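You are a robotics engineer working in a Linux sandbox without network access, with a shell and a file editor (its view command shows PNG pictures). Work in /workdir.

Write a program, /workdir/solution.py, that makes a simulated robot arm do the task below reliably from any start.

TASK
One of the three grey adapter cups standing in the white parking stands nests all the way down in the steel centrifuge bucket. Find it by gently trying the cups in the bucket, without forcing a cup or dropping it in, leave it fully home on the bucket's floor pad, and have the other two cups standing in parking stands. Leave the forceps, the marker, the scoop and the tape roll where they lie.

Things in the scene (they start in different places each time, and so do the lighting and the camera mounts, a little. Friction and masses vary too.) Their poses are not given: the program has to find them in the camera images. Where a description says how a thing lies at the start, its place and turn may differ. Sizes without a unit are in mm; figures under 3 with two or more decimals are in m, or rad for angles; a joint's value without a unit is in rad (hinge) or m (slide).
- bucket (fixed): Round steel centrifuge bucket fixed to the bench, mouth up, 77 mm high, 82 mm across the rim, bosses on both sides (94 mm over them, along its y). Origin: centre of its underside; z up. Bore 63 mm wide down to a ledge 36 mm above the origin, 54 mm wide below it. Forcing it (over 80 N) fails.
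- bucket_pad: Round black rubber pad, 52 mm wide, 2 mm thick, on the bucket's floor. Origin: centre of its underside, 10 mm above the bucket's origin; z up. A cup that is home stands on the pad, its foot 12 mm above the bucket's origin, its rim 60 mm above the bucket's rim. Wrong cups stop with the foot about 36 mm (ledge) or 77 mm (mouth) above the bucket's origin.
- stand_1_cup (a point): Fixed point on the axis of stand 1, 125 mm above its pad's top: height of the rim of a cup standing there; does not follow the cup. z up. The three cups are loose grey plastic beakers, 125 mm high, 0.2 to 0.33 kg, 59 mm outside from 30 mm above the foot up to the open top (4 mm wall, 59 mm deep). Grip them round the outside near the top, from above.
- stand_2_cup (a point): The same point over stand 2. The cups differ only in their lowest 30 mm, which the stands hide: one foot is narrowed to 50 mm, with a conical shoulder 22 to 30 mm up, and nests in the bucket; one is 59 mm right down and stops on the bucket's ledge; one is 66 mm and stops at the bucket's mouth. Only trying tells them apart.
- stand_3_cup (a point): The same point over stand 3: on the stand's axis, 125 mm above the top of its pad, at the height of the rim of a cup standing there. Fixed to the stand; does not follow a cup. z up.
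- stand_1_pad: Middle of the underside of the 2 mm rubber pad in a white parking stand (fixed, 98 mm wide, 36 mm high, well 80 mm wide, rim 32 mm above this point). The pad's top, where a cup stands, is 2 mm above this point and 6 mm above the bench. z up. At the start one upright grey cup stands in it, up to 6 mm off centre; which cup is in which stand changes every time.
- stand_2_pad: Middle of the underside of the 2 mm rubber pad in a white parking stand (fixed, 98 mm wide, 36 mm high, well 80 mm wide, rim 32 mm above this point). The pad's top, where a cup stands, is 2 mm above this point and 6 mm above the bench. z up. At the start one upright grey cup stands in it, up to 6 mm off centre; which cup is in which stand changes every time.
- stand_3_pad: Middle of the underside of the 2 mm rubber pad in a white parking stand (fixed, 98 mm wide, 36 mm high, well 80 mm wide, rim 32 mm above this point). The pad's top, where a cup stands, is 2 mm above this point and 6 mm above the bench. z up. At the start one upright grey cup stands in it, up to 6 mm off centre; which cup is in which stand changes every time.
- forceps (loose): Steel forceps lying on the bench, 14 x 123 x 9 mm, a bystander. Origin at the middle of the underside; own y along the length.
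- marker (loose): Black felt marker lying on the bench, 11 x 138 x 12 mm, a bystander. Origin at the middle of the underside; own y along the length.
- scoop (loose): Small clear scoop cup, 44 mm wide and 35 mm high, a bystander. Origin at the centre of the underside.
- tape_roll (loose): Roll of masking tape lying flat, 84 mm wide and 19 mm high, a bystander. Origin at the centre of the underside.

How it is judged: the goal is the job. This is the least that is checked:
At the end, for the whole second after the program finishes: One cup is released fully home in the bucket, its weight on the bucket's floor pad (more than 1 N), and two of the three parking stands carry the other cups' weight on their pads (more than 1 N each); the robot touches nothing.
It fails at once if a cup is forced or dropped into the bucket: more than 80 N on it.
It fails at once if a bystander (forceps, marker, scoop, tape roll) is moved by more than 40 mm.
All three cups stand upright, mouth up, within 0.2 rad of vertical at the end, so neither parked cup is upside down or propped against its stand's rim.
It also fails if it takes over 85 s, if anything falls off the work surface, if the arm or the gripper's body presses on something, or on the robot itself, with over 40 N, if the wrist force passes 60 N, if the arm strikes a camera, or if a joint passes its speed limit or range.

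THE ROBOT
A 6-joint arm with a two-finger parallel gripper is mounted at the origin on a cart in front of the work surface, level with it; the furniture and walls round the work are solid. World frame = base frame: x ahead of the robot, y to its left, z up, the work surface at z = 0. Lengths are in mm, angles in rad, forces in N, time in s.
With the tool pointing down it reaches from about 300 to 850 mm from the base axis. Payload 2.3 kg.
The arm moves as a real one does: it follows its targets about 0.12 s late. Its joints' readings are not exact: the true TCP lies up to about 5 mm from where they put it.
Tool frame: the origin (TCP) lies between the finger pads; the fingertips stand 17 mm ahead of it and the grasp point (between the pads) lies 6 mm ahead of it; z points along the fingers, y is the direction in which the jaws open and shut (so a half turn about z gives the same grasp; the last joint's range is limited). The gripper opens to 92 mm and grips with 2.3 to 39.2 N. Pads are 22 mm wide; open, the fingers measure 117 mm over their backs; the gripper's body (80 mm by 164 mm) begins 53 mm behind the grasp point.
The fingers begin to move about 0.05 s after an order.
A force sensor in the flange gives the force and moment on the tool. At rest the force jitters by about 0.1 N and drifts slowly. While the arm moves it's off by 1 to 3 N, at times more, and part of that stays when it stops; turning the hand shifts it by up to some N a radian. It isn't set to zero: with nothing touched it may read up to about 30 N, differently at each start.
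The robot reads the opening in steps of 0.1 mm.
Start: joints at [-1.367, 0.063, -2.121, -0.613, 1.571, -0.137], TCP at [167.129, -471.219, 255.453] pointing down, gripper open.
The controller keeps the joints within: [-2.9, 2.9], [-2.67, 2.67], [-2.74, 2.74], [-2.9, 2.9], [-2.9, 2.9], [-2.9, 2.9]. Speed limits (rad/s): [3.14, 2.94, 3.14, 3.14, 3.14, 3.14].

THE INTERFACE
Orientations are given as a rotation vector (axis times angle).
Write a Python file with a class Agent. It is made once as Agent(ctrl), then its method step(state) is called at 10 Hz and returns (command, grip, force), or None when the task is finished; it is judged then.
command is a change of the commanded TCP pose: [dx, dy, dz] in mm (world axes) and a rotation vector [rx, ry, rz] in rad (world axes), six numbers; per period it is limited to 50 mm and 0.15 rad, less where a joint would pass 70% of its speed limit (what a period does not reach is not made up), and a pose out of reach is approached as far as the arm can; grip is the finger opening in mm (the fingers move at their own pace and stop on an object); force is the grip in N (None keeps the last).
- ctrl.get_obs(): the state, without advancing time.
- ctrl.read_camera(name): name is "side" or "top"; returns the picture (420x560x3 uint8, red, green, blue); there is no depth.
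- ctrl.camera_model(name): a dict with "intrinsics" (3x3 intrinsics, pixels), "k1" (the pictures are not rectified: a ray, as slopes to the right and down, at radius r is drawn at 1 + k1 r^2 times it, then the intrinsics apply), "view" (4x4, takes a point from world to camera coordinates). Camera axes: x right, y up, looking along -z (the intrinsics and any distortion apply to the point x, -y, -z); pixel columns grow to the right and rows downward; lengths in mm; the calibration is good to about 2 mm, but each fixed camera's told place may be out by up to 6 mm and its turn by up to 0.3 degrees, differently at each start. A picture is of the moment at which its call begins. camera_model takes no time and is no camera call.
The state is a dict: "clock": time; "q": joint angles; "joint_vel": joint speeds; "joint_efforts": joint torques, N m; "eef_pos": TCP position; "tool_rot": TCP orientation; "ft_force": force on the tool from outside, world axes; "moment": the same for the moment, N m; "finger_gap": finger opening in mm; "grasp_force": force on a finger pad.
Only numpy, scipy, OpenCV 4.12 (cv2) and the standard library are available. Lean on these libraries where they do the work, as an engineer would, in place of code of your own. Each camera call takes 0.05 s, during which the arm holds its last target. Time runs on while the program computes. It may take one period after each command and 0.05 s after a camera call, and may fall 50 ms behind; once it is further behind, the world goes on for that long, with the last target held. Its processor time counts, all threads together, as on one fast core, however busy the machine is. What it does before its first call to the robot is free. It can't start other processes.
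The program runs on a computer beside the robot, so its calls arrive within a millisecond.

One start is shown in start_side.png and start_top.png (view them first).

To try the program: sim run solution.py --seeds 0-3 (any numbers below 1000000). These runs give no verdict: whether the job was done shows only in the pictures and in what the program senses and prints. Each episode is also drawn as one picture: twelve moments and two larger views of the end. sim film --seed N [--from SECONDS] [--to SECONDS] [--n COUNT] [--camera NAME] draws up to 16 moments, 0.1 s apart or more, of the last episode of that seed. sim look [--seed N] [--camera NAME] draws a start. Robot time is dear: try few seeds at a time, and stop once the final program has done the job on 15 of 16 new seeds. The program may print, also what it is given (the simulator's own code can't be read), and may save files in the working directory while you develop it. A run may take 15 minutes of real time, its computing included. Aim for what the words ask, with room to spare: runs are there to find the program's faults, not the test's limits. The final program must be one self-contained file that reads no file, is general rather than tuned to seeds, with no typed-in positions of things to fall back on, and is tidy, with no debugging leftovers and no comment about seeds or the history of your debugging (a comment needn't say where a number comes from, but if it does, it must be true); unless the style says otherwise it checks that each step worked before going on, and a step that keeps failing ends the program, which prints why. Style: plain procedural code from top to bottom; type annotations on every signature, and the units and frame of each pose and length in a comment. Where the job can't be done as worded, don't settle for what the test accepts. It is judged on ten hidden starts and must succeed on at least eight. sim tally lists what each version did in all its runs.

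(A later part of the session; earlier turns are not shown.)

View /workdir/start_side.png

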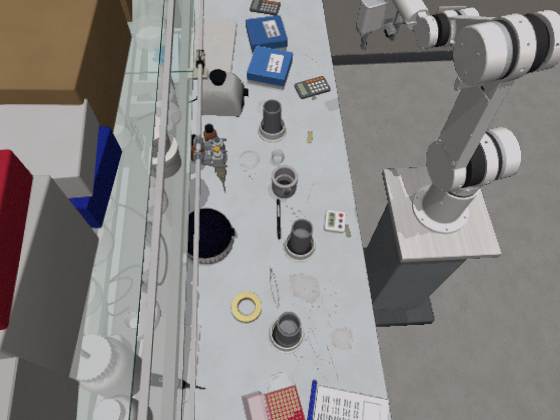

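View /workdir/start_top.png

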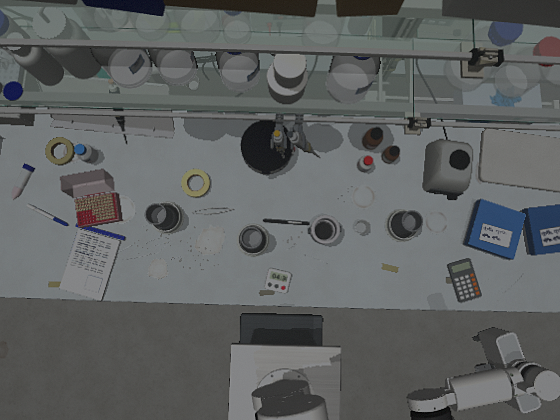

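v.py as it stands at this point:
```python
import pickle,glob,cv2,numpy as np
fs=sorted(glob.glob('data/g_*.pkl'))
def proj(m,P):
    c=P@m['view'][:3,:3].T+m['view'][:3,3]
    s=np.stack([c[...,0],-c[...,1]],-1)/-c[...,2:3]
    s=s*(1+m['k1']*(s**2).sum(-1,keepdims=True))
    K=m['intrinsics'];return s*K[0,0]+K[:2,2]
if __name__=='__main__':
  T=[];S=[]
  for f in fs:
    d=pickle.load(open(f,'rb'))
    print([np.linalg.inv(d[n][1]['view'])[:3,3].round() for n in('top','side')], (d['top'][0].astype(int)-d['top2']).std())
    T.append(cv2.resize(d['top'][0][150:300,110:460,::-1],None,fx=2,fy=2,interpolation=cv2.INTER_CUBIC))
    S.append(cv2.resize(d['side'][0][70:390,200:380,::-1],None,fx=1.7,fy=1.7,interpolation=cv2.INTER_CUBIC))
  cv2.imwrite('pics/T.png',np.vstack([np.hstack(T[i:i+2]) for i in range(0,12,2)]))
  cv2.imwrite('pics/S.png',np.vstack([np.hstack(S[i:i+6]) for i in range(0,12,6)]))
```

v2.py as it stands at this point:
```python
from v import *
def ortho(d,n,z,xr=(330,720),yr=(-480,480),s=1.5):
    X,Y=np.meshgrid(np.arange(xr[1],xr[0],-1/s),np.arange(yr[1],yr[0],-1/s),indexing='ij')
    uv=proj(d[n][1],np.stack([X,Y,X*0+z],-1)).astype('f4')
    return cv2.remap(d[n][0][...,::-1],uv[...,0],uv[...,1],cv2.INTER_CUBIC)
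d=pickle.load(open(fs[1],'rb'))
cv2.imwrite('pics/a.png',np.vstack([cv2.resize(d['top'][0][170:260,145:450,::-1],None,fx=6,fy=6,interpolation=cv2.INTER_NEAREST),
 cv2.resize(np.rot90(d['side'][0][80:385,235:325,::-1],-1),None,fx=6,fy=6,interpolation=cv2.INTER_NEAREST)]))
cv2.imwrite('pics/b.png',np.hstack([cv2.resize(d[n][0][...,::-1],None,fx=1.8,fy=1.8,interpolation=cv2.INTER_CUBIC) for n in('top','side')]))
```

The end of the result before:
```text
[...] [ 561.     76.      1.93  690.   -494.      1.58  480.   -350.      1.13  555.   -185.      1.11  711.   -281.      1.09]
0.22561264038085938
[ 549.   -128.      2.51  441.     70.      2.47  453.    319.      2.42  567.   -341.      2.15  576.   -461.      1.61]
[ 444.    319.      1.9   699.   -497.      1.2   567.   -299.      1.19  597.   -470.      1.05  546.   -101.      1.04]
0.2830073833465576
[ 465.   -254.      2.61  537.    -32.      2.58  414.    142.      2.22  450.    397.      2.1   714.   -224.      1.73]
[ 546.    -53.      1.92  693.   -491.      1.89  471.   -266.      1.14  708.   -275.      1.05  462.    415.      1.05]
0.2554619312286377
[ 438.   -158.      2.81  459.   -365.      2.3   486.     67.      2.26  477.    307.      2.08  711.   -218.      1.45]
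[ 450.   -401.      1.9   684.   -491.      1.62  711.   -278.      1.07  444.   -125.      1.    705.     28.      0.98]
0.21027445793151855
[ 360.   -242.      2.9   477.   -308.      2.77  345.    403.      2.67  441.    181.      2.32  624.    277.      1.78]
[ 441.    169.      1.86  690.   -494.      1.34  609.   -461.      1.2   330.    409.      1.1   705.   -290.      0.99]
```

```bash
cd /workdir; cat > v4.py <<'E'
from v import *
d=pickle.load(open(fs[1],'rb'))
cv2.imwrite('pics/a.png',np.hstack([cv2.resize(d['top'][0][85:185,230:330,::-1],None,fx=9,fy=9,interpolation=cv2.INTER_CUBIC),
 cv2.resize(d['side'][0][110:210,170:270,::-1],None,fx=9,fy=9,interpolation=cv2.INTER_CUBIC)]))
E
python3 v4.py
```

View /workdir/pics/a.png

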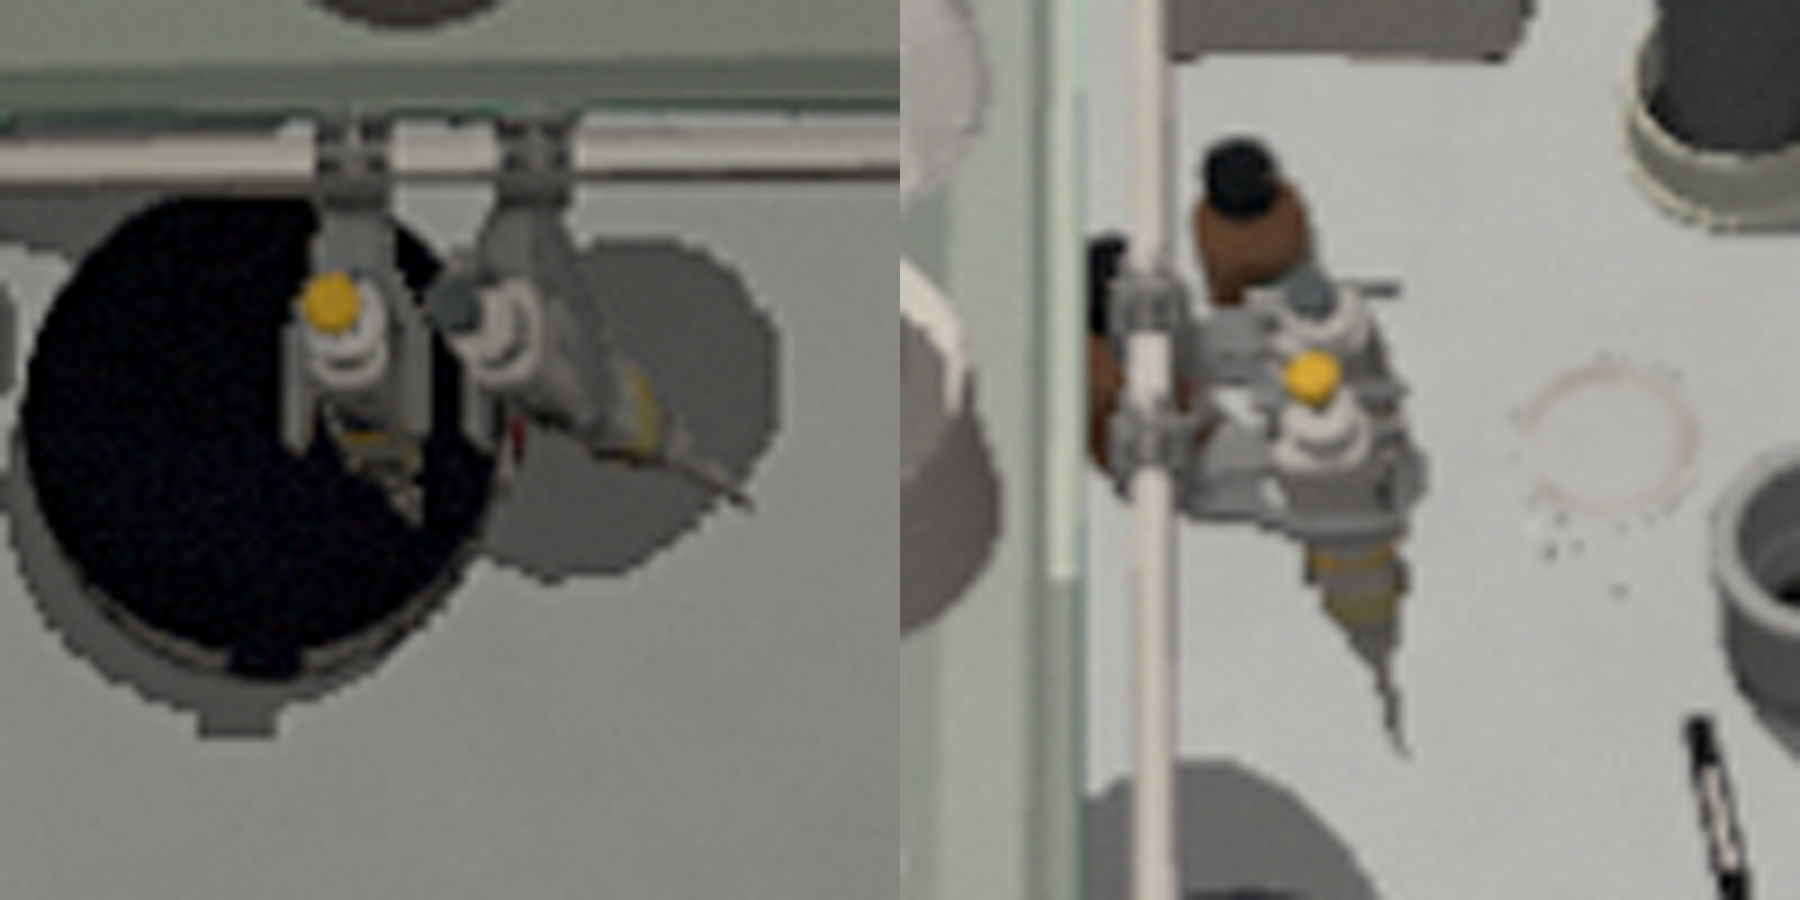

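```bash
cd /workdir; cat > head.py <<'E'
import cv2
import numpy as np
from scipy import ndimage

# ---------------------------------------------------------------- vision
def project(model: dict, points: np.ndarray) -> np.ndarray:
    """Pixels (column, row) of world points (..., 3; mm)."""
    view, intrinsics = np.asarray(model["view"]), np.asarray(model["intrinsics"])
    local = points @ view[:3, :3].T + view[:3, 3]
    slopes = local[..., :2] * [1.0, -1.0] / -local[..., 2:]
    slopes = slopes * (1.0 + model["k1"] * np.sum(slopes**2, axis=-1, keepdims=True))
    return slopes @ intrinsics[:2, :2].T + intrinsics[:2, 2]

def sample(view, points):
    grey, model = view
    pixels = project(model, points).astype(np.float32)
    return cv2.remap(grey, pixels[..., 0], pixels[..., 1], cv2.INTER_CUBIC, borderMode=cv2.BORDER_REPLICATE)

def grid(xs, ys):
    return np.stack(np.meshgrid(xs, ys, indexing="ij"), axis=-1)

def at_height(xy, z):
    return np.concatenate([xy, np.full_like(xy[..., :1], z)], axis=-1)

def ring_map(view, cells, step, z, radius):
    plan = sample(view, at_height(cells, z))
    gx, gy = np.gradient(plan, step)
    norm = np.sqrt(gx**2 + gy**2 + 0.01**2)
    span = np.arange(-16, 17) * step
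    offsets = grid(span, span)
    distance = np.linalg.norm(offsets, axis=-1, keepdims=True) + 1e-6
    weight = np.exp(-0.5 * ((distance - radius) / 1.5) ** 2)
    kernel = weight / weight.sum() * offsets / distance
    return cv2.filter2D(gx / norm, -1, kernel[..., 0]) + cv2.filter2D(gy / norm, -1, kernel[..., 1])

def edge_contrast(view, centres, z, radius):
    angles = np.linspace(0, 2*np.pi, 48, endpoint=False)
    outward = np.stack([np.cos(angles), np.sin(angles)], axis=-1)
    inner, outer = (sample(view, at_height(centres[:, None] + r * outward, z)) for r in (radius - 1.5, radius + 1.5))
    return np.tanh((outer - inner) / 0.3)

def refine(view, guess, rings):
    best = np.asarray(guess, float)
    for reach, step in ((14.0, 1.4), (1.5, 0.25)):
        span = np.arange(-reach, reach + step / 2, step)
        centres = best + grid(span, span).reshape(-1, 2)
        score = 0
        for z, radius, signed in rings:
            contrast = edge_contrast(view, centres, z, radius)
            score = score + (contrast if signed else np.abs(contrast)).mean(axis=1)
        best = centres[np.argmax(score)]
    return best, score.max()
E
cat > t.py <<'E'
from v import fs,pickle
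from head import *
import time
np.set_printoptions(suppress=True,precision=1,linewidth=200)
step=3.
cells=grid(np.arange(250,650,step),np.arange(-560,560,step))
def peak(s):
    i=np.unravel_index(s.argmax(),s.shape);return cells[i],s[i]
rows=[]
for f in fs:
    d=pickle.load(open(f,'rb'));t=time.time()
    V=[(np.log(d[n][0].astype('f4').mean(2)+20),d[n][1]) for n in('top','side')]
    mf=ndimage.maximum_filter
    B=sum(mf(ring_map(v,cells,step,77,31.5)+(ring_map(v,cells,step,12,26)*.5 if k==0 else 0),5) for k,v in enumerate(V))
    C=sum(mf(ring_map(v,cells,step,36,40)+mf(ring_map(v,cells,step,131,30),5),5) for v in V)
    b,sb=peak(B);B[np.linalg.norm(cells-b,axis=-1)<80]=-9;C[np.linalg.norm(cells-b,axis=-1)<80]=-9
    out=[(b,sb)];
    for k in range(4):
        c,sc=peak(C);C[np.linalg.norm(cells-c,axis=-1)<80]=-9;out.append((c,sc))
    print('---',np.round([sb,B.max()],2).tolist(),[round(float(o[1]),2) for o in out[1:]])
    tiles=[]
    for k,(c,_) in enumerate(out[:4]):
        R=[[(77,31.5,True)]] if k==0 else [[(36,40,True)],[(131,29.5,False),(131,25.5,True)]]
        res=[[refine(v,c,r) for v in V] for r in R]
        print(c,*[f"diff {r[0][0]-r[1][0]} sc {r[0][1]:.2f} {r[1][1]:.2f} |" for r in res], res[-1][0][0]-res[0][0][0],res[-1][1][0]-res[0][1][0])
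        for j,n in enumerate(('top','side')):
            u=project(V[j][1],np.r_[c,70.]).astype(int)-28
            im=cv2.resize(d[n][0][u[1]:u[1]+56,u[0]:u[0]+56,::-1],None,fx=4,fy=4,interpolation=cv2.INTER_CUBIC)
            im=cv2.convertScaleAbs(im,alpha=1.4)
            a=np.linspace(0,6.283,20)
            for r,rr in zip(R,res):
                z,rad,_=r[0]
                for p in project(V[j][1],at_height(rr[j][0]+rad*np.c_[np.cos(a),np.sin(a)],z)):
                    cv2.circle(im,tuple(((p-u+.5)*4-.5).round().astype(int).tolist()),1,(0,0,255),-1)
            tiles.append(im)
    rows.append(np.hstack(tiles));print(time.time()-t)
cv2.imwrite('pics/a.png',np.vstack(rows[:6]));cv2.imwrite('pics/b.png',np.vstack(rows[6:12]))
E
python3 t.py
```

View /workdir/pics/b.png

```text
--- [2.2100000381469727, 1.0399999618530273] [2.38, 2.35, 2.34, 1.36]
[319. 310.] diff [ 7.  -3.6] sc 0.89 0.83 | [0. 0.] [0. 0.]
[ 490. -365.] diff [ 5.6 -7.9] sc 0.78 0.61 | diff [ 5.6 -9.7] sc 1.38 1.25 | [1.  3.4] [1.  5.2]
[ 412. -116.] diff [ 6.5 -5.6] sc 0.79 0.65 | diff [ 6.1 -6.8] sc 1.51 1.19 | [1.4 2.8] [1.8 3.9]
[535.   1.] diff [ 7.  -6.5] sc 0.87 0.67 | diff [ 7.5 -7.2] sc 1.37 1.16 | [-1.4 -3.3] [-1.9 -2.6]
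0.3273608684539795
--- [2.319999933242798, 1.1399999856948853] [2.49, 2.47, 2.02, 1.38]
[ 508. -122.] diff [-2.8  9.3] sc 0.84 0.81 | [0. 0.] [0. 0.]
[ 520. -359.] diff [-1.4  9.6] sc 0.72 0.66 | diff [-2.  10.6] sc 1.47 1.41 | [-0.2  0.2] [ 0.4 -0.8]
[493.  73.] diff [-2.1  8.8] sc 0.94 0.60 | diff [-3.3  8.9] sc 1.38 1.29 | [-2.8 -2. ] [-1.6 -2.2]
[439. 313.] diff [-2.6 11.6] sc 0.77 0.68 | diff [-3.3  7.9] sc 1.52 1.24 | [-0.8  0.8] [0.  4.4]
0.2928352355957031
--- [2.0299999713897705, 1.0800000429153442] [2.34, 2.22, 2.17, 1.48]
[436. 355.] diff [-3.1 -4.6] sc 0.98 0.78 | [0. 0.] [0. 0.]
[508.  -2.] diff [-3.6 -8.7] sc 0.91 0.63 | diff [-3.6 -9.2] sc 1.58 1.19 | [-1.2  0.2] [-1.1  0.7]
[406. 220.] diff [-3.7 -6.8] sc 0.97 0.62 | diff [-3.5 -7. ] sc 1.57 1.18 | [-0.7 -3.5] [-0.9 -3.3]
[ 487. -335.] diff [ -3.8 -12.4] sc 0.76 0.62 | diff [ -5.1 -11.4] sc 1.56 1.21 | [2.1 3.6] [3.4 2.6]
0.31253552436828613
--- [1.9900000095367432, 1.1100000143051147] [2.43, 2.27, 2.22, 1.25]
[ 526. -398.] diff [ 0.9 -1.7] sc 0.87 0.80 | [0. 0.] [0. 0.]
[ 538. -164.] diff [ 1.4 -2.8] sc 0.79 0.75 | diff [ 0.2 -0.9] sc 1.25 1.26 | [ 1.1 -1.1] [ 2.3 -3.1]
[532. 103.] diff [-1.2 -2.4] sc 0.92 0.56 | diff [-0.5 -2.3] sc 1.24 1.19 | [2.1 0.5] [1.4 0.4]
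[358. 337.] diff [-1.1 -2.3] sc 0.76 0.67 | diff [-1.6 -3.9] sc 1.36 1.27 | [-2.6  0.2] [-2.1  1.9]
0.3629941940307617
--- [1.9299999475479126, 0.9800000190734863] [2.39, 2.39, 2.31, 1.4]
[ 538. -332.] diff [-8.4 -0.4] sc 0.93 0.76 | [0. 0.] [0. 0.]
[514. 145.] diff [-4.2  1.5] sc 0.94 0.58 | diff [-4.6  0.9] sc 1.47 1.21 | [ 1.9 -2.2] [ 2.3 -1.6]
[493. -80.] diff [-6.1  1.6] sc 0.92 0.68 | diff [-6.2  0.6] sc 1.41 1.20 | [ 1.9 -0.8] [2.  0.2]
[484. 358.] diff [-2.8  4.4] sc 0.81 0.72 | diff [-3.3  0.9] sc 1.60 1.14 | [ 3.5 -2.6] [3.9 1. ]
0.3175671100616455
--- [2.25, 1.1699999570846558] [2.4, 2.29, 2.16, 1.44]
[ 451. -215.] diff [-1.4 -0.5] sc 0.91 0.91 | [0. 0.] [0. 0.]
[547. 103.] diff [-1.1 -0.9] sc 0.94 0.67 | diff [-1.1 -1. ] sc 1.55 1.33 | [ 0.2 -3. ] [ 0.2 -3. ]
[ 472. -431.] diff [-3.5  1.4] sc 0.70 0.74 | diff [-4.7 -0.9] sc 1.44 1.51 | [-4.3 -6. ] [-3.1 -3.7]
[466. 244.] diff [1.6 3.7] sc 0.85 0.67 | diff [ 0.4 -1.6] sc 1.57 1.34 | [ 2.8 -3.9] [4.  1.4]
0.31670117378234863
--- [2.009999990463257, 1.2000000476837158] [2.4, 2.3, 2.14, 1.45]
[ 544. -296.] diff [ 0.2 -7.5] sc 0.88 0.84 | [0. 0.] [0. 0.]
[529. 400.] diff [-4.9 -6.1] sc 0.62 0.88 | diff [-3.  -6.5] sc 1.41 1.32 | [4.6 3.5] [2.8 3.9]
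[499. -65.] diff [-1.  -7.8] sc 0.86 0.70 | diff [-0.6 -6.8] sc 1.17 1.33 | [-4.6 -0.2] [-5.  -1.2]
[478. 181.] diff [-1.1 -3. ] sc 0.81 0.66 | diff [-2.4 -7.2] sc 1.28 1.30 | [ 1.8 -0.2] [3.1 4. ]
0.2997629642486572
--- [2.309999942779541, 1.0800000429153442] [2.63, 2.44, 2.2, 1.34]
[565.  79.] diff [ 2.8 -2.3] sc 0.83 0.89 | [0. 0.] [0. 0.]
[ 559. -176.] diff [ 3.2 -1.8] sc 0.81 0.75 | diff [ 1.7 -1.9] sc 1.43 1.23 | [-0.1 -2.4] [ 1.4 -2.3]
[ 484. -386.] diff [ 2.3 -3.3] sc 0.76 0.67 | diff [ 1.8 -1.7] sc 1.53 1.16 | [-3.1  2.3] [-2.6  0.7]
[535. 319.] diff [2.5 1. ] sc 0.83 0.78 | diff [ 1.6 -1.9] sc 1.45 1.35 | [ 1.6 -0.8] [2.5 2.2]
0.31469178199768066
--- [2.059999942779541, 1.1699999570846558] [2.28, 2.28, 2.25, 1.32]
[448. 322.] diff [2.3 6.2] sc 0.92 0.88 | [0. 0.] [0. 0.]
[445.  79.] diff [2.6 8.4] sc 0.97 0.63 | diff [2.3 7.4] sc 1.66 1.11 | [-2.8 -1.9] [-2.6 -0.9]
[ 550. -113.] diff [3.  8.2] sc 0.92 0.68 | diff [1.6 8.4] sc 1.35 1.16 | [-1.9  4.2] [-0.4  4. ]
[ 571. -338.] diff [ 0.8 11.3] sc 0.61 0.65 | diff [1.4 9.3] sc 1.35 1.19 | [ 3.7 -3.4] [ 3.  -1.4]
0.3008148670196533
--- [2.3499999046325684, 1.0800000429153442] [2.28, 2.25, 2.16, 1.36]
[550. -50.] diff [ 6.8 -8.2] sc 0.88 0.81 | [0. 0.] [0. 0.]
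[454. 400.] diff [ 9.3 -2. ] sc 0.79 0.72 | diff [ 8.9 -4.4] sc 1.49 1.27 | [-2.1 -1. ] [-1.7  1.4]
[ 466. -251.] diff [ 5.4 -8.2] sc 0.77 0.70 | diff [ 3.3 -9.1] sc 1.40 1.23 | [4.2 1.4] [6.2 2.3]
[418. 148.] diff [ 7.5 -3.7] sc 0.90 0.59 | diff [ 6.2 -4.6] sc 1.41 1.17 | [0.7 1.9] [1.9 2.8]
0.308976411819458
--- [2.0399999618530273, 1.0] [2.48, 2.1, 2.06, 1.28]
[ 451. -398.] diff [-0.2 -7. ] sc 0.92 0.64 | [0. 0.] [0. 0.]
[ 442. -155.] diff [ 0.2 -6.8] sc 0.90 0.54 | diff [ 0.  -6.5] sc 1.26 1.00 | [0.8 0.7] [0.9 0.4]
[478. 313.] diff [ 2.6 -4.5] sc 0.74 0.62 | diff [ 1.9 -5.6] sc 1.28 0.98 | [-2.6  1.7] [-1.9  2.8]
[490.  70.] diff [ 1.4 -6.1] sc 0.79 0.49 | diff [ 1.2 -6.2] sc 1.26 0.83 | [-2.8  3.3] [-2.6  3.5]
0.31546854972839355
--- [2.2799999713897705, 1.100000023841858] [2.33, 2.17, 1.98, 1.41]
[442. 172.] diff [-13.4   0.4] sc 0.91 0.66 | [0. 0.] [0. 0.]
[349. 406.] diff [-14.8   0. ] sc 0.76 0.74 | diff [-13.8  -0.5] sc 1.76 0.97 | [ 1.  -1.2] [ 0.  -0.7]
[ 361. -239.] diff [-16.1  -0.2] sc 0.82 0.65 | diff [-16.1   1.8] sc 1.53 1.06 | [2.6 2.3] [2.6 0.2]
[ 475. -305.] diff [-17.1   1.4] sc 0.76 0.50 | diff [-15.9   0.9] sc 1.38 0.71 | [-2.1  2.1] [-3.3  2.5]
0.3143951892852783
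```

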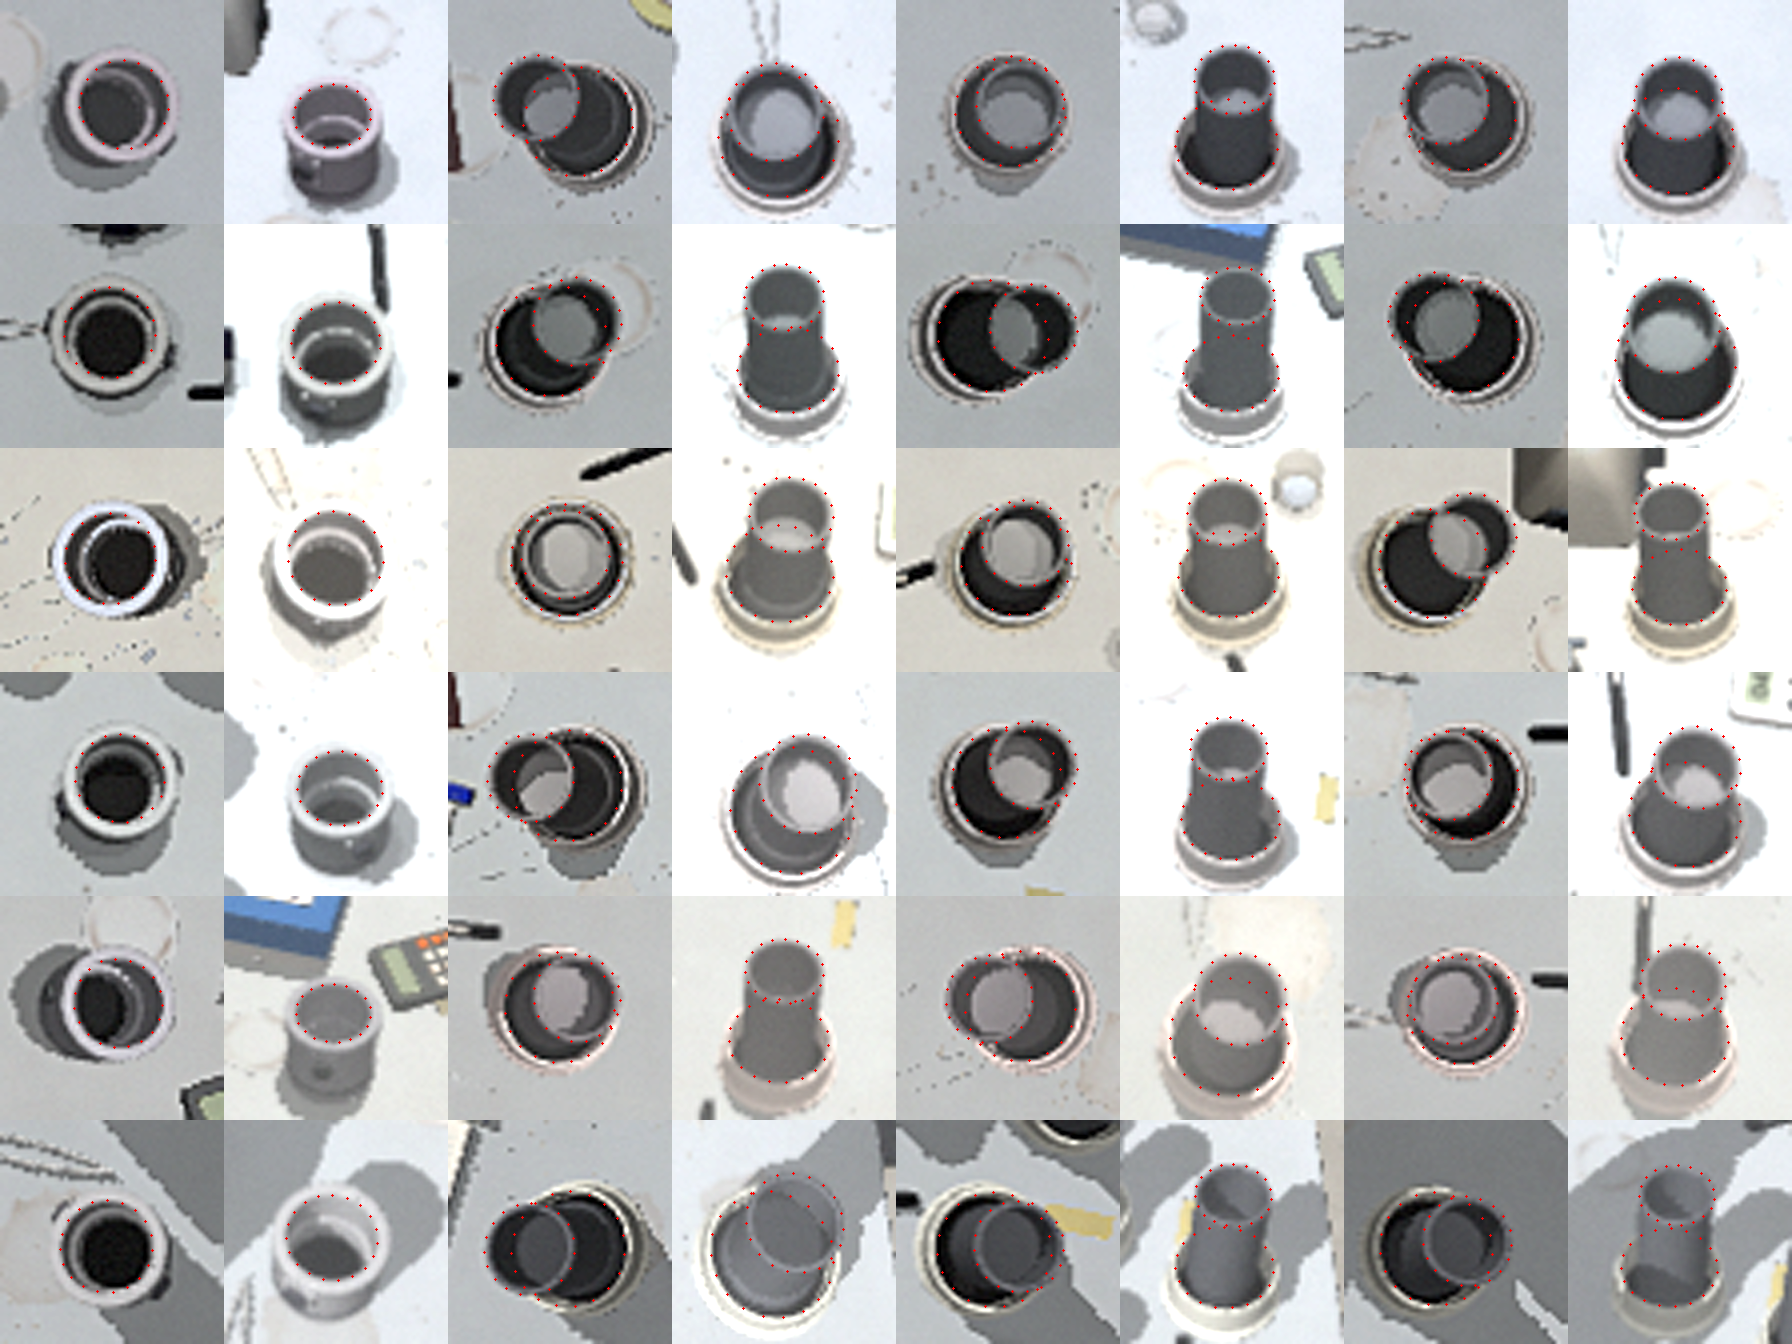

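```bash
cd /workdir; cat > mid.py <<'E'
from scipy.spatial.transform import Rotation
def locate(ctrl):
    V=[(np.log(ctrl.read_camera(n).astype('f4').mean(2)+20),ctrl.camera_model(n)) for n in('top','side')]
    step=3.
    cells=grid(np.arange(250,650,step),np.arange(-560,560,step))
    mf=ndimage.maximum_filter
    B=sum(mf(ring_map(v,cells,step,77,31.5)+(ring_map(v,cells,step,12,26)*.5 if k==0 else 0),7) for k,v in enumerate(V))
    C=sum(mf(ring_map(v,cells,step,36,40)+mf(ring_map(v,cells,step,131,30),5),7) for v in V)
    pk=lambda s: cells[np.unravel_index(ndimage.gaussian_filter(s,1.5).argmax(),s.shape)]
    c=pk(B);b=np.mean([refine(v,c,[(77,31.5,True)])[0] for v in V],0)
    S=[];K=[]
    for k in range(3):
        C[np.linalg.norm(cells-c,axis=-1)<80]=0;c=pk(C)
        S.append(np.mean([refine(v,c,[(36,40,True)])[0] for v in V],0))
        K.append(np.mean([refine(v,c,[(131,29.5,False),(131,25.5,True)])[0] for v in V],0))
    return b,S,K
DOWN=Rotation.from_rotvec([np.pi,0,0])
np.set_printoptions(suppress=True,precision=2,linewidth=200)
class Agent:
    def __init__(s,ctrl): s.c=ctrl;s.g=None;s.grip=92;s.f=10;s.log=False
    def step(s,st):
        s.st=st
        if s.g is None: s.p=st['eef_pos'].copy();s.R=Rotation.from_rotvec(st['tool_rot']);s.g=s.run()
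        if s.log: print(f"{st['clock']:.1f}",s.p,st['eef_pos']-s.p,st['ft_force']-s.f0,(st['moment']-s.m0)*1000,round(st['finger_gap'],1),round(st['grasp_force'],1))
        return next(s.g,None)
    def to(s,p,r=np.zeros(3)):
        d=p-s.p;s.p=p.copy();return np.r_[d,r],s.grip,s.f
    def move(s,p,v=300):
        p=np.array(p,float);a=s.p.copy();n=int(np.ceil(max(np.linalg.norm(p-a)/v*15,3)))
        r=(DOWN*s.R.inv()).as_rotvec();s.R=DOWN;u0=0
        for i in range(1,n+1):
            u=i/n;u=u*u*(3-2*u);yield s.to(a+(p-a)*u,r*(u-u0));u0=u
    def wait(s,n):
        for i in range(n): yield s.to(s.p)
    def tare(s): s.f0=s.st['ft_force'].copy();s.m0=s.st['moment'].copy()
    def touch(s,d,thr=4,n=60):
        for i in range(n):
            if np.linalg.norm(s.st['ft_force']-s.f0)>thr: break
            yield s.to(s.p+d)
        yield from s.wait(4)
E
cat head.py mid.py > e1.py; cat >> e1.py <<'E'
    def run(s):
        b,S,K=locate(s.c);print(b,S,K)
        s.grip=0
        yield from s.move([380,-300,260]);yield from s.move([*b,260])
        s.tare();s.log=True
        yield from s.move([*b,110]);yield from s.wait(3);s.tare()
        yield from s.move([*b,82],40);yield from s.wait(4);s.tare()
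        s.grip=60;s.f=4;print('open')
        yield from s.wait(12)
        s.grip=0;yield from s.wait(8);print('touch');s.tare()
        yield from s.move([b[0]+5,b[1],82])
        yield from s.touch(np.array([.8,0,0]),3)
        yield from s.move([*b,82]);s.log=False;yield from s.move([*b,200])
E
sim run e1.py --seeds 1
```

```text
seed 1: ran (12.12 s, 0.12 s of it while the program computed)
  peaks (forces smoothed over 0.04 s; joint_speed as a share of its limit): {'wrist_N': 13.74, 'joint_speed': 0.31}
  printed:
    [ 512.4 -119.7] [array([ 526.95, -358.1 ]), array([492.43,  68.1 ]), array([443.6 , 312.18])] [array([ 526.95, -358.35]), array([490.2,  66. ]), array([443.6 , 314.65])]
    2.9 [ 512.4  -119.7   253.55] [-0.6  -1.15  6.13] [-1.11 -0.13 -0.28] [-8.7  41.05 -7.44] 0.5 0.0
    3.0 [ 512.4  -119.7   236.56] [ 1.53 -1.28 19.64] [ 0.19 -0.45  1.84] [-45.54   5.54  -4.6 ] 0.5 0.0
    3.1 [ 512.4  -119.7   212.54] [ 2.07 -1.49 29.4 ] [ 0.01 -0.15  1.33] [-33.92  22.66   9.76] 0.5 0.0
    3.2 [ 512.4 -119.7  185. ] [ 1.58 -1.3  33.05] [0.6  0.36 0.02] [-33.45  22.86   6.14] 0.5 0.0
    3.3 [ 512.4  -119.7   157.46] [ 0.92 -1.06 32.33] [-0.5   0.46 -0.03] [-28.59  14.31   3.12] 0.5 0.0
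    3.4 [ 512.4  -119.7   133.44] [ 0.21 -0.79 27.83] [ 0.5   0.78 -0.04] [-32.07  34.7   10.73] 0.5 0.0
    3.5 [ 512.4  -119.7   116.45] [-0.64 -0.47 19.39] [-0.52  0.22 -0.54] [-35.04  11.71   8.85] 0.5 0.0
    3.6 [ 512.4 -119.7  110. ] [-1.57 -0.12  6.98] [ 0.19 -0.43 -1.6 ] [-38.62  23.58  -3.8 ] 0.5 0.0
    3.7 [ 512.4 -119.7  110. ] [-1.9   0.   -1.72] [ 0.13  0.5  -1.27] [-16.44  34.04  17.43] 0.5 0.0
    3.8 [ 512.4 -119.7  110. ] [-0.64 -0.47 -0.67] [-0.3   0.47 -1.29] [-26.83  42.73  10.63] 0.5 0.0
    3.9 [ 512.4 -119.7  110. ] [ 0.4  -0.9   1.95] [-0.2  -0.04  0.18] [-31.08  29.88   1.34] 0.5 0.0
    4.0 [ 512.4  -119.7   109.35] [ 0.66 -1.    3.17] [-0.79 -0.06 -0.24] [-1.58  0.85 -5.82] 0.5 0.0
    4.1 [ 512.4  -119.7   107.56] [ 0.84 -1.09  4.39] [-0.34 -0.1  -0.51] [-1.19  2.3   5.4 ] 0.5 0.0
    4.2 [ 512.4  -119.7   104.89] [ 0.95 -0.98  4.91] [ 0.01 -0.15 -0.61] [ -9.76 -10.2   -2.45] 0.5 0.0
    4.3 [ 512.4  -119.7   101.59] [ 0.62 -0.73  4.74] [-0.51  0.2  -0.04] [-6.31 -2.23 -4.72] 0.5 0.0
    4.4 [ 512.4 -119.7   97.9] [ 0.22 -0.53  4.49] [-0.29 -0.92  0.07] [  5.37  -5.3  -15.22] 0.5 0.0
    4.5 [ 512.4 -119.7   94.1] [ 0.09 -0.45  4.43] [ 0.56  0.04 -0.34] [11.94  6.15 -1.6 ] 0.5 0.0
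    4.6 [ 512.4  -119.7    90.41] [ 0.07 -0.44  4.29] [ 0.2  -0.41  0.39] [-10.71  -4.13  -8.14] 0.5 0.0
    4.7 [ 512.4  -119.7    87.11] [ 0.03 -0.43  3.91] [-0.    0.14  0.  ] [1.05 5.02 7.09] 0.5 0.0
    4.8 [ 512.4  -119.7    84.44] [-0.01 -0.41  3.25] [0.37 0.45 0.34] [  2.68 -20.76   4.89] 0.5 0.0
    4.9 [ 512.4  -119.7    82.65] [-0.03 -0.4   2.36] [-0.24 -0.26  0.02] [ -4.34 -10.43  -8.11] 0.5 0.0
    5.0 [ 512.4 -119.7   82. ] [-0.04 -0.4   1.21] [ 0.14 -0.34  0.2 ] [ -8.44  -3.35 -10.03] 0.5 0.0
    5.1 [ 512.4 -119.7   82. ] [ 0.   -0.41  0.53] [ 0.2  -0.05  0.61] [ -9.99 -18.59   1.26] 0.5 0.0
    5.2 [ 512.4 -119.7   82. ] [ 0.11 -0.45  0.6 ] [0.1  0.14 0.64] [  3.74 -23.79  -0.5 ] 0.5 0.0
    5.3 [ 512.4 -119.7   82. ] [ 0.12 -0.48  0.62] [0.02 0.13 0.8 ] [ -1.47 -14.15   5.77] 0.5 0.0
    5.4 [ 512.4 -119.7   82. ] [ 0.13 -0.49  0.63] [0.12 0.24 0.51] [ -7.57 -17.4    0.19] 0.5 0.0
    open
    5.5 [ 512.4 -119.7   82. ] [ 0.12 -0.48  0.63] [ 0.09 -0.11  0.11] [ 9.16 -2.47 -2.86] 3.3 0.0
    5.6 [ 512.4 -119.7   82. ] [ 0.12 -0.48  0.63] [0.02 0.04 0.14] [-0.95 10.71  3.42] 14.6 0.0
    5.7 [ 512.4 -119.7   82. ] [ 0.13 -0.48  0.63] [-0.11 -0.    0.25] [ 5.54 -2.62  9.77] 27.6 0.0
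    5.8 [ 512.4 -119.7   82. ] [-0.03 -1.63  0.85] [ 2.43 -9.03 -3.99] [-1634.57  -468.37   -42.79] 35.4 3.9
    5.9 [ 512.4 -119.7   82. ] [-0.03 -1.6   0.85] [ 2.05 -8.05 -4.31] [-1570.5   -448.52   -37.14] 35.4 3.8
    6.0 [ 512.4 -119.7   82. ] [-0.03 -1.61  0.85] [ 1.93 -8.17 -4.42] [-1584.65  -448.8    -48.41] 35.4 3.8
    6.1 [ 512.4 -119.7   82. ] [-0.02 -1.61  0.85] [ 2.19 -8.12 -4.17] [-1591.35  -449.9    -46.21] 35.4 3.8
    6.2 [ 512.4 -119.7   82. ] [-0.03 -1.61  0.85] [ 2.24 -8.   -4.1 ] [-1585.42  -441.95   -44.77] 35.4 3.8
    6.3 [ 512.4 -119.7   82. ] [-0.03 -1.61  0.85] [ 2.2  -8.12 -4.11] [-1583.55  -449.13   -45.81] 35.4 3.8
    6.4 [ 512.4 -119.7   82. ] [-0.03 -1.61  0.85] [ 2.22 -8.   -3.97] [-1582.18  -449.25   -47.52] 35.4 3.8
    6.5 [ 512.4 -119.7   82. ] [-0.03 -1.61  0.85] [ 2.16 -8.35 -4.17] [-1593.22  -441.06   -42.19] 35.4 3.8
    6.6 [ 512.4 -119.7   82. ] [-0.03 -1.61  0.86] [ 2.07 -7.77 -3.96] [-1590.73  -453.93   -39.38] 35.4 3.8
    6.7 [ 512.4 -119.7   82. ] [-0.03 -1.61  0.85] [ 2.08 -8.26 -3.82] [-1574.72  -450.33   -39.7 ] 35.4 3.8
    6.8 [ 512.4 -119.7   82. ] [-0.03 -1.61  0.85] [ 1.96 -8.1  -3.76] [-1582.62  -454.95   -42.8 ] 35.4 3.8
    6.9 [ 512.4 -119.7   82. ] [ 0.29 -0.6   0.84] [ 0.14  0.16 -0.58] [37.67  2.54 -2.1 ] 31.4 0.0
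    7.0 [ 512.4 -119.7   82. ] [ 0.31 -0.54  0.82] [ 0.15 -0.19 -0.43] [6.64 2.42 3.3 ] 19.6 0.0
    7.1 [ 512.4 -119.7   82. ] [ 0.31 -0.54  0.82] [ 0.4  -0.31 -0.33] [10.92 11.11 -5.82] 6.7 0.0
    7.2 [ 512.4 -119.7   82. ] [ 0.31 -0.54  0.82] [ 0.45 -0.45 -0.52] [9.47 5.75 2.36] 0.9 0.0
    7.3 [ 512.4 -119.7   82. ] [ 0.3  -0.54  0.82] [ 0.47 -0.39 -0.57] [19.87 10.83  1.66] 0.5 0.0
    7.4 [ 512.4 -119.7   82. ] [ 0.3  -0.54  0.82] [ 0.11 -0.46 -0.66] [ 0.18  4.76 -0.99] 0.5 0.0
    touch
    7.5 [ 513.7 -119.7   82. ] [-1.14 -0.35  0.61] [-0.17  0.1   0.25] [ 7.86 12.99  0.45] 0.5 0.0
    7.6 [ 516.1 -119.7   82. ] [-3.4   0.09 -0.07] [ 0.    0.31 -0.2 ] [ 2.19 17.49 -9.05] 0.5 0.0
    7.7 [ 517.4 -119.7   82. ] [-2.22 -0.09  0.13] [0.22 0.04 0.26] [ 1.98 -0.78  7.29] 0.5 0.0
    7.8 [ 518.2 -119.7   82. ] [-0.75 -0.4   0.52] [-0.39  0.52  0.55] [ 3.26 -4.85  0.01] 0.5 0.0
    7.9 [ 519.  -119.7   82. ] [-0.78 -0.37  0.44] [-0.6  -0.16 -0.05] [12.02 20.74 -5.23] 0.5 0.0
    8.0 [ 519.8 -119.7   82. ] [-0.99 -0.32  0.38] [-0.35  0.05  0.05] [ 9.19  8.18 -4.94] 0.5 0.0
    8.1 [ 520.6 -119.7   82. ] [-0.88 -0.38  0.5 ] [-0.04  0.04  0.33] [ 7.81 13.19 -7.85] 0.5 0.0
    8.2 [ 521.4 -119.7   82. ] [-0.78 -0.42  0.55] [-0.54  0.3   0.25] [5.32 5.63 1.18] 0.5 0.0
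    8.3 [ 522.2 -119.7   82. ] [-0.77 -0.42  0.53] [-0.54  0.21  0.25] [ 6.24  7.84 -3.47] 0.5 0.0
    8.4 [ 523.  -119.7   82. ] [-0.78 -0.42  0.52] [-0.99 -0.06 -0.09] [ 0.14  9.31 -0.22] 0.5 0.0
    8.5 [ 523.8 -119.7   82. ] [-0.77 -0.42  0.53] [-0.89  0.35 -0.13] [ 2.6   3.72 -4.81] 0.5 0.0
    8.6 [ 524.6 -119.7   82. ] [-0.76 -0.42  0.54] [-0.72  0.24  0.2 ] [7.2  6.02 4.36] 0.5 0.0
    8.7 [ 525.4 -119.7   82. ] [-0.76 -0.45  0.54] [-0.85  0.32 -0.16] [ 2.15 12.13 -7.33] 0.5 0.0
    8.8 [ 526.2 -119.7   82. ] [-0.77 -0.45  0.53] [-1.12  0.13  0.15] [ 6.3   9.69 -5.33] 0.5 0.0
    8.9 [ 527.  -119.7   82. ] [-0.76 -0.45  0.54] [-1.32  0.27  0.11] [ 3.74  5.79 -8.91] 0.5 0.0
    9.0 [ 527.8 -119.7   82. ] [-0.76 -0.45  0.54] [-0.84  0.01 -0.39] [-1.84 10.5  -6.03] 0.5 0.0
    9.1 [ 528.6 -119.7   82. ] [-0.76 -0.45  0.54] [-1.13  0.02 -0.02] [10.08 12.7  -5.74] 0.5 0.0
    9.2 [ 529.4 -119.7   82. ] [-0.76 -0.45  0.54] [-0.37  0.17  0.2 ] [ 3.82 11.48  0.73] 0.5 0.0
    9.3 [ 530.2 -119.7   82. ] [-0.76 -0.45  0.54] [-0.99  0.59  0.14] [-0.44 12.31  2.38] 0.5 0.0
    9.4 [ 531.  -119.7   82. ] [-0.76 -0.45  0.54] [-1.04  0.35 -0.35] [11.62 15.91  6.62] 0.5 0.0
    9.5 [ 531.8 -119.7   82. ] [-1.   -0.48  0.38] [-5.77  0.61  3.41] [132.79 923.72  53.13] 0.5 2.2
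    9.6 [ 531.8 -119.7   82. ] [-0.83 -0.54  0.2 ] [-10.81   1.18   8.03] [ 241.3  1860.55  104.32] 0.5 4.5
    9.7 [ 531.8 -119.7   82. ] [-0.82 -0.54  0.18] [-11.24   1.19   8.58] [ 257.6  1968.9   101.41] 0.5 4.7
    9.8 [ 531.8 -119.7   82. ] [-0.82 -0.54  0.18] [-11.5    1.32   8.61] [ 243.45 1937.15   96.33] 0.5 4.7
    9.9 [ 531.8 -119.7   82. ] [-0.82 -0.54  0.17] [-11.43   1.37   8.8 ] [ 245.08 1940.47   97.23] 0.5 4.7
    10.0 [ 526.77 -119.7    82.  ] [ 4.09 -0.53  0.16] [-6.04 -0.77  5.69] [-160.01  975.89   31.7 ] 0.5 2.8
    10.1 [ 517.43 -119.7    82.  ] [10.8  -0.14  0.49] [0.63 0.15 0.79] [ 11.52 -40.3    1.46] 0.5 0.0
    10.2 [ 512.4 -119.7   82. ] [ 6.8   0.31 -0.15] [-0.05 -0.1  -0.58] [ 5.37 36.35 -5.27] 0.5 0.0
seed 1 drawn, picture: /workdir/pics/film_13_1.png
1 run
```

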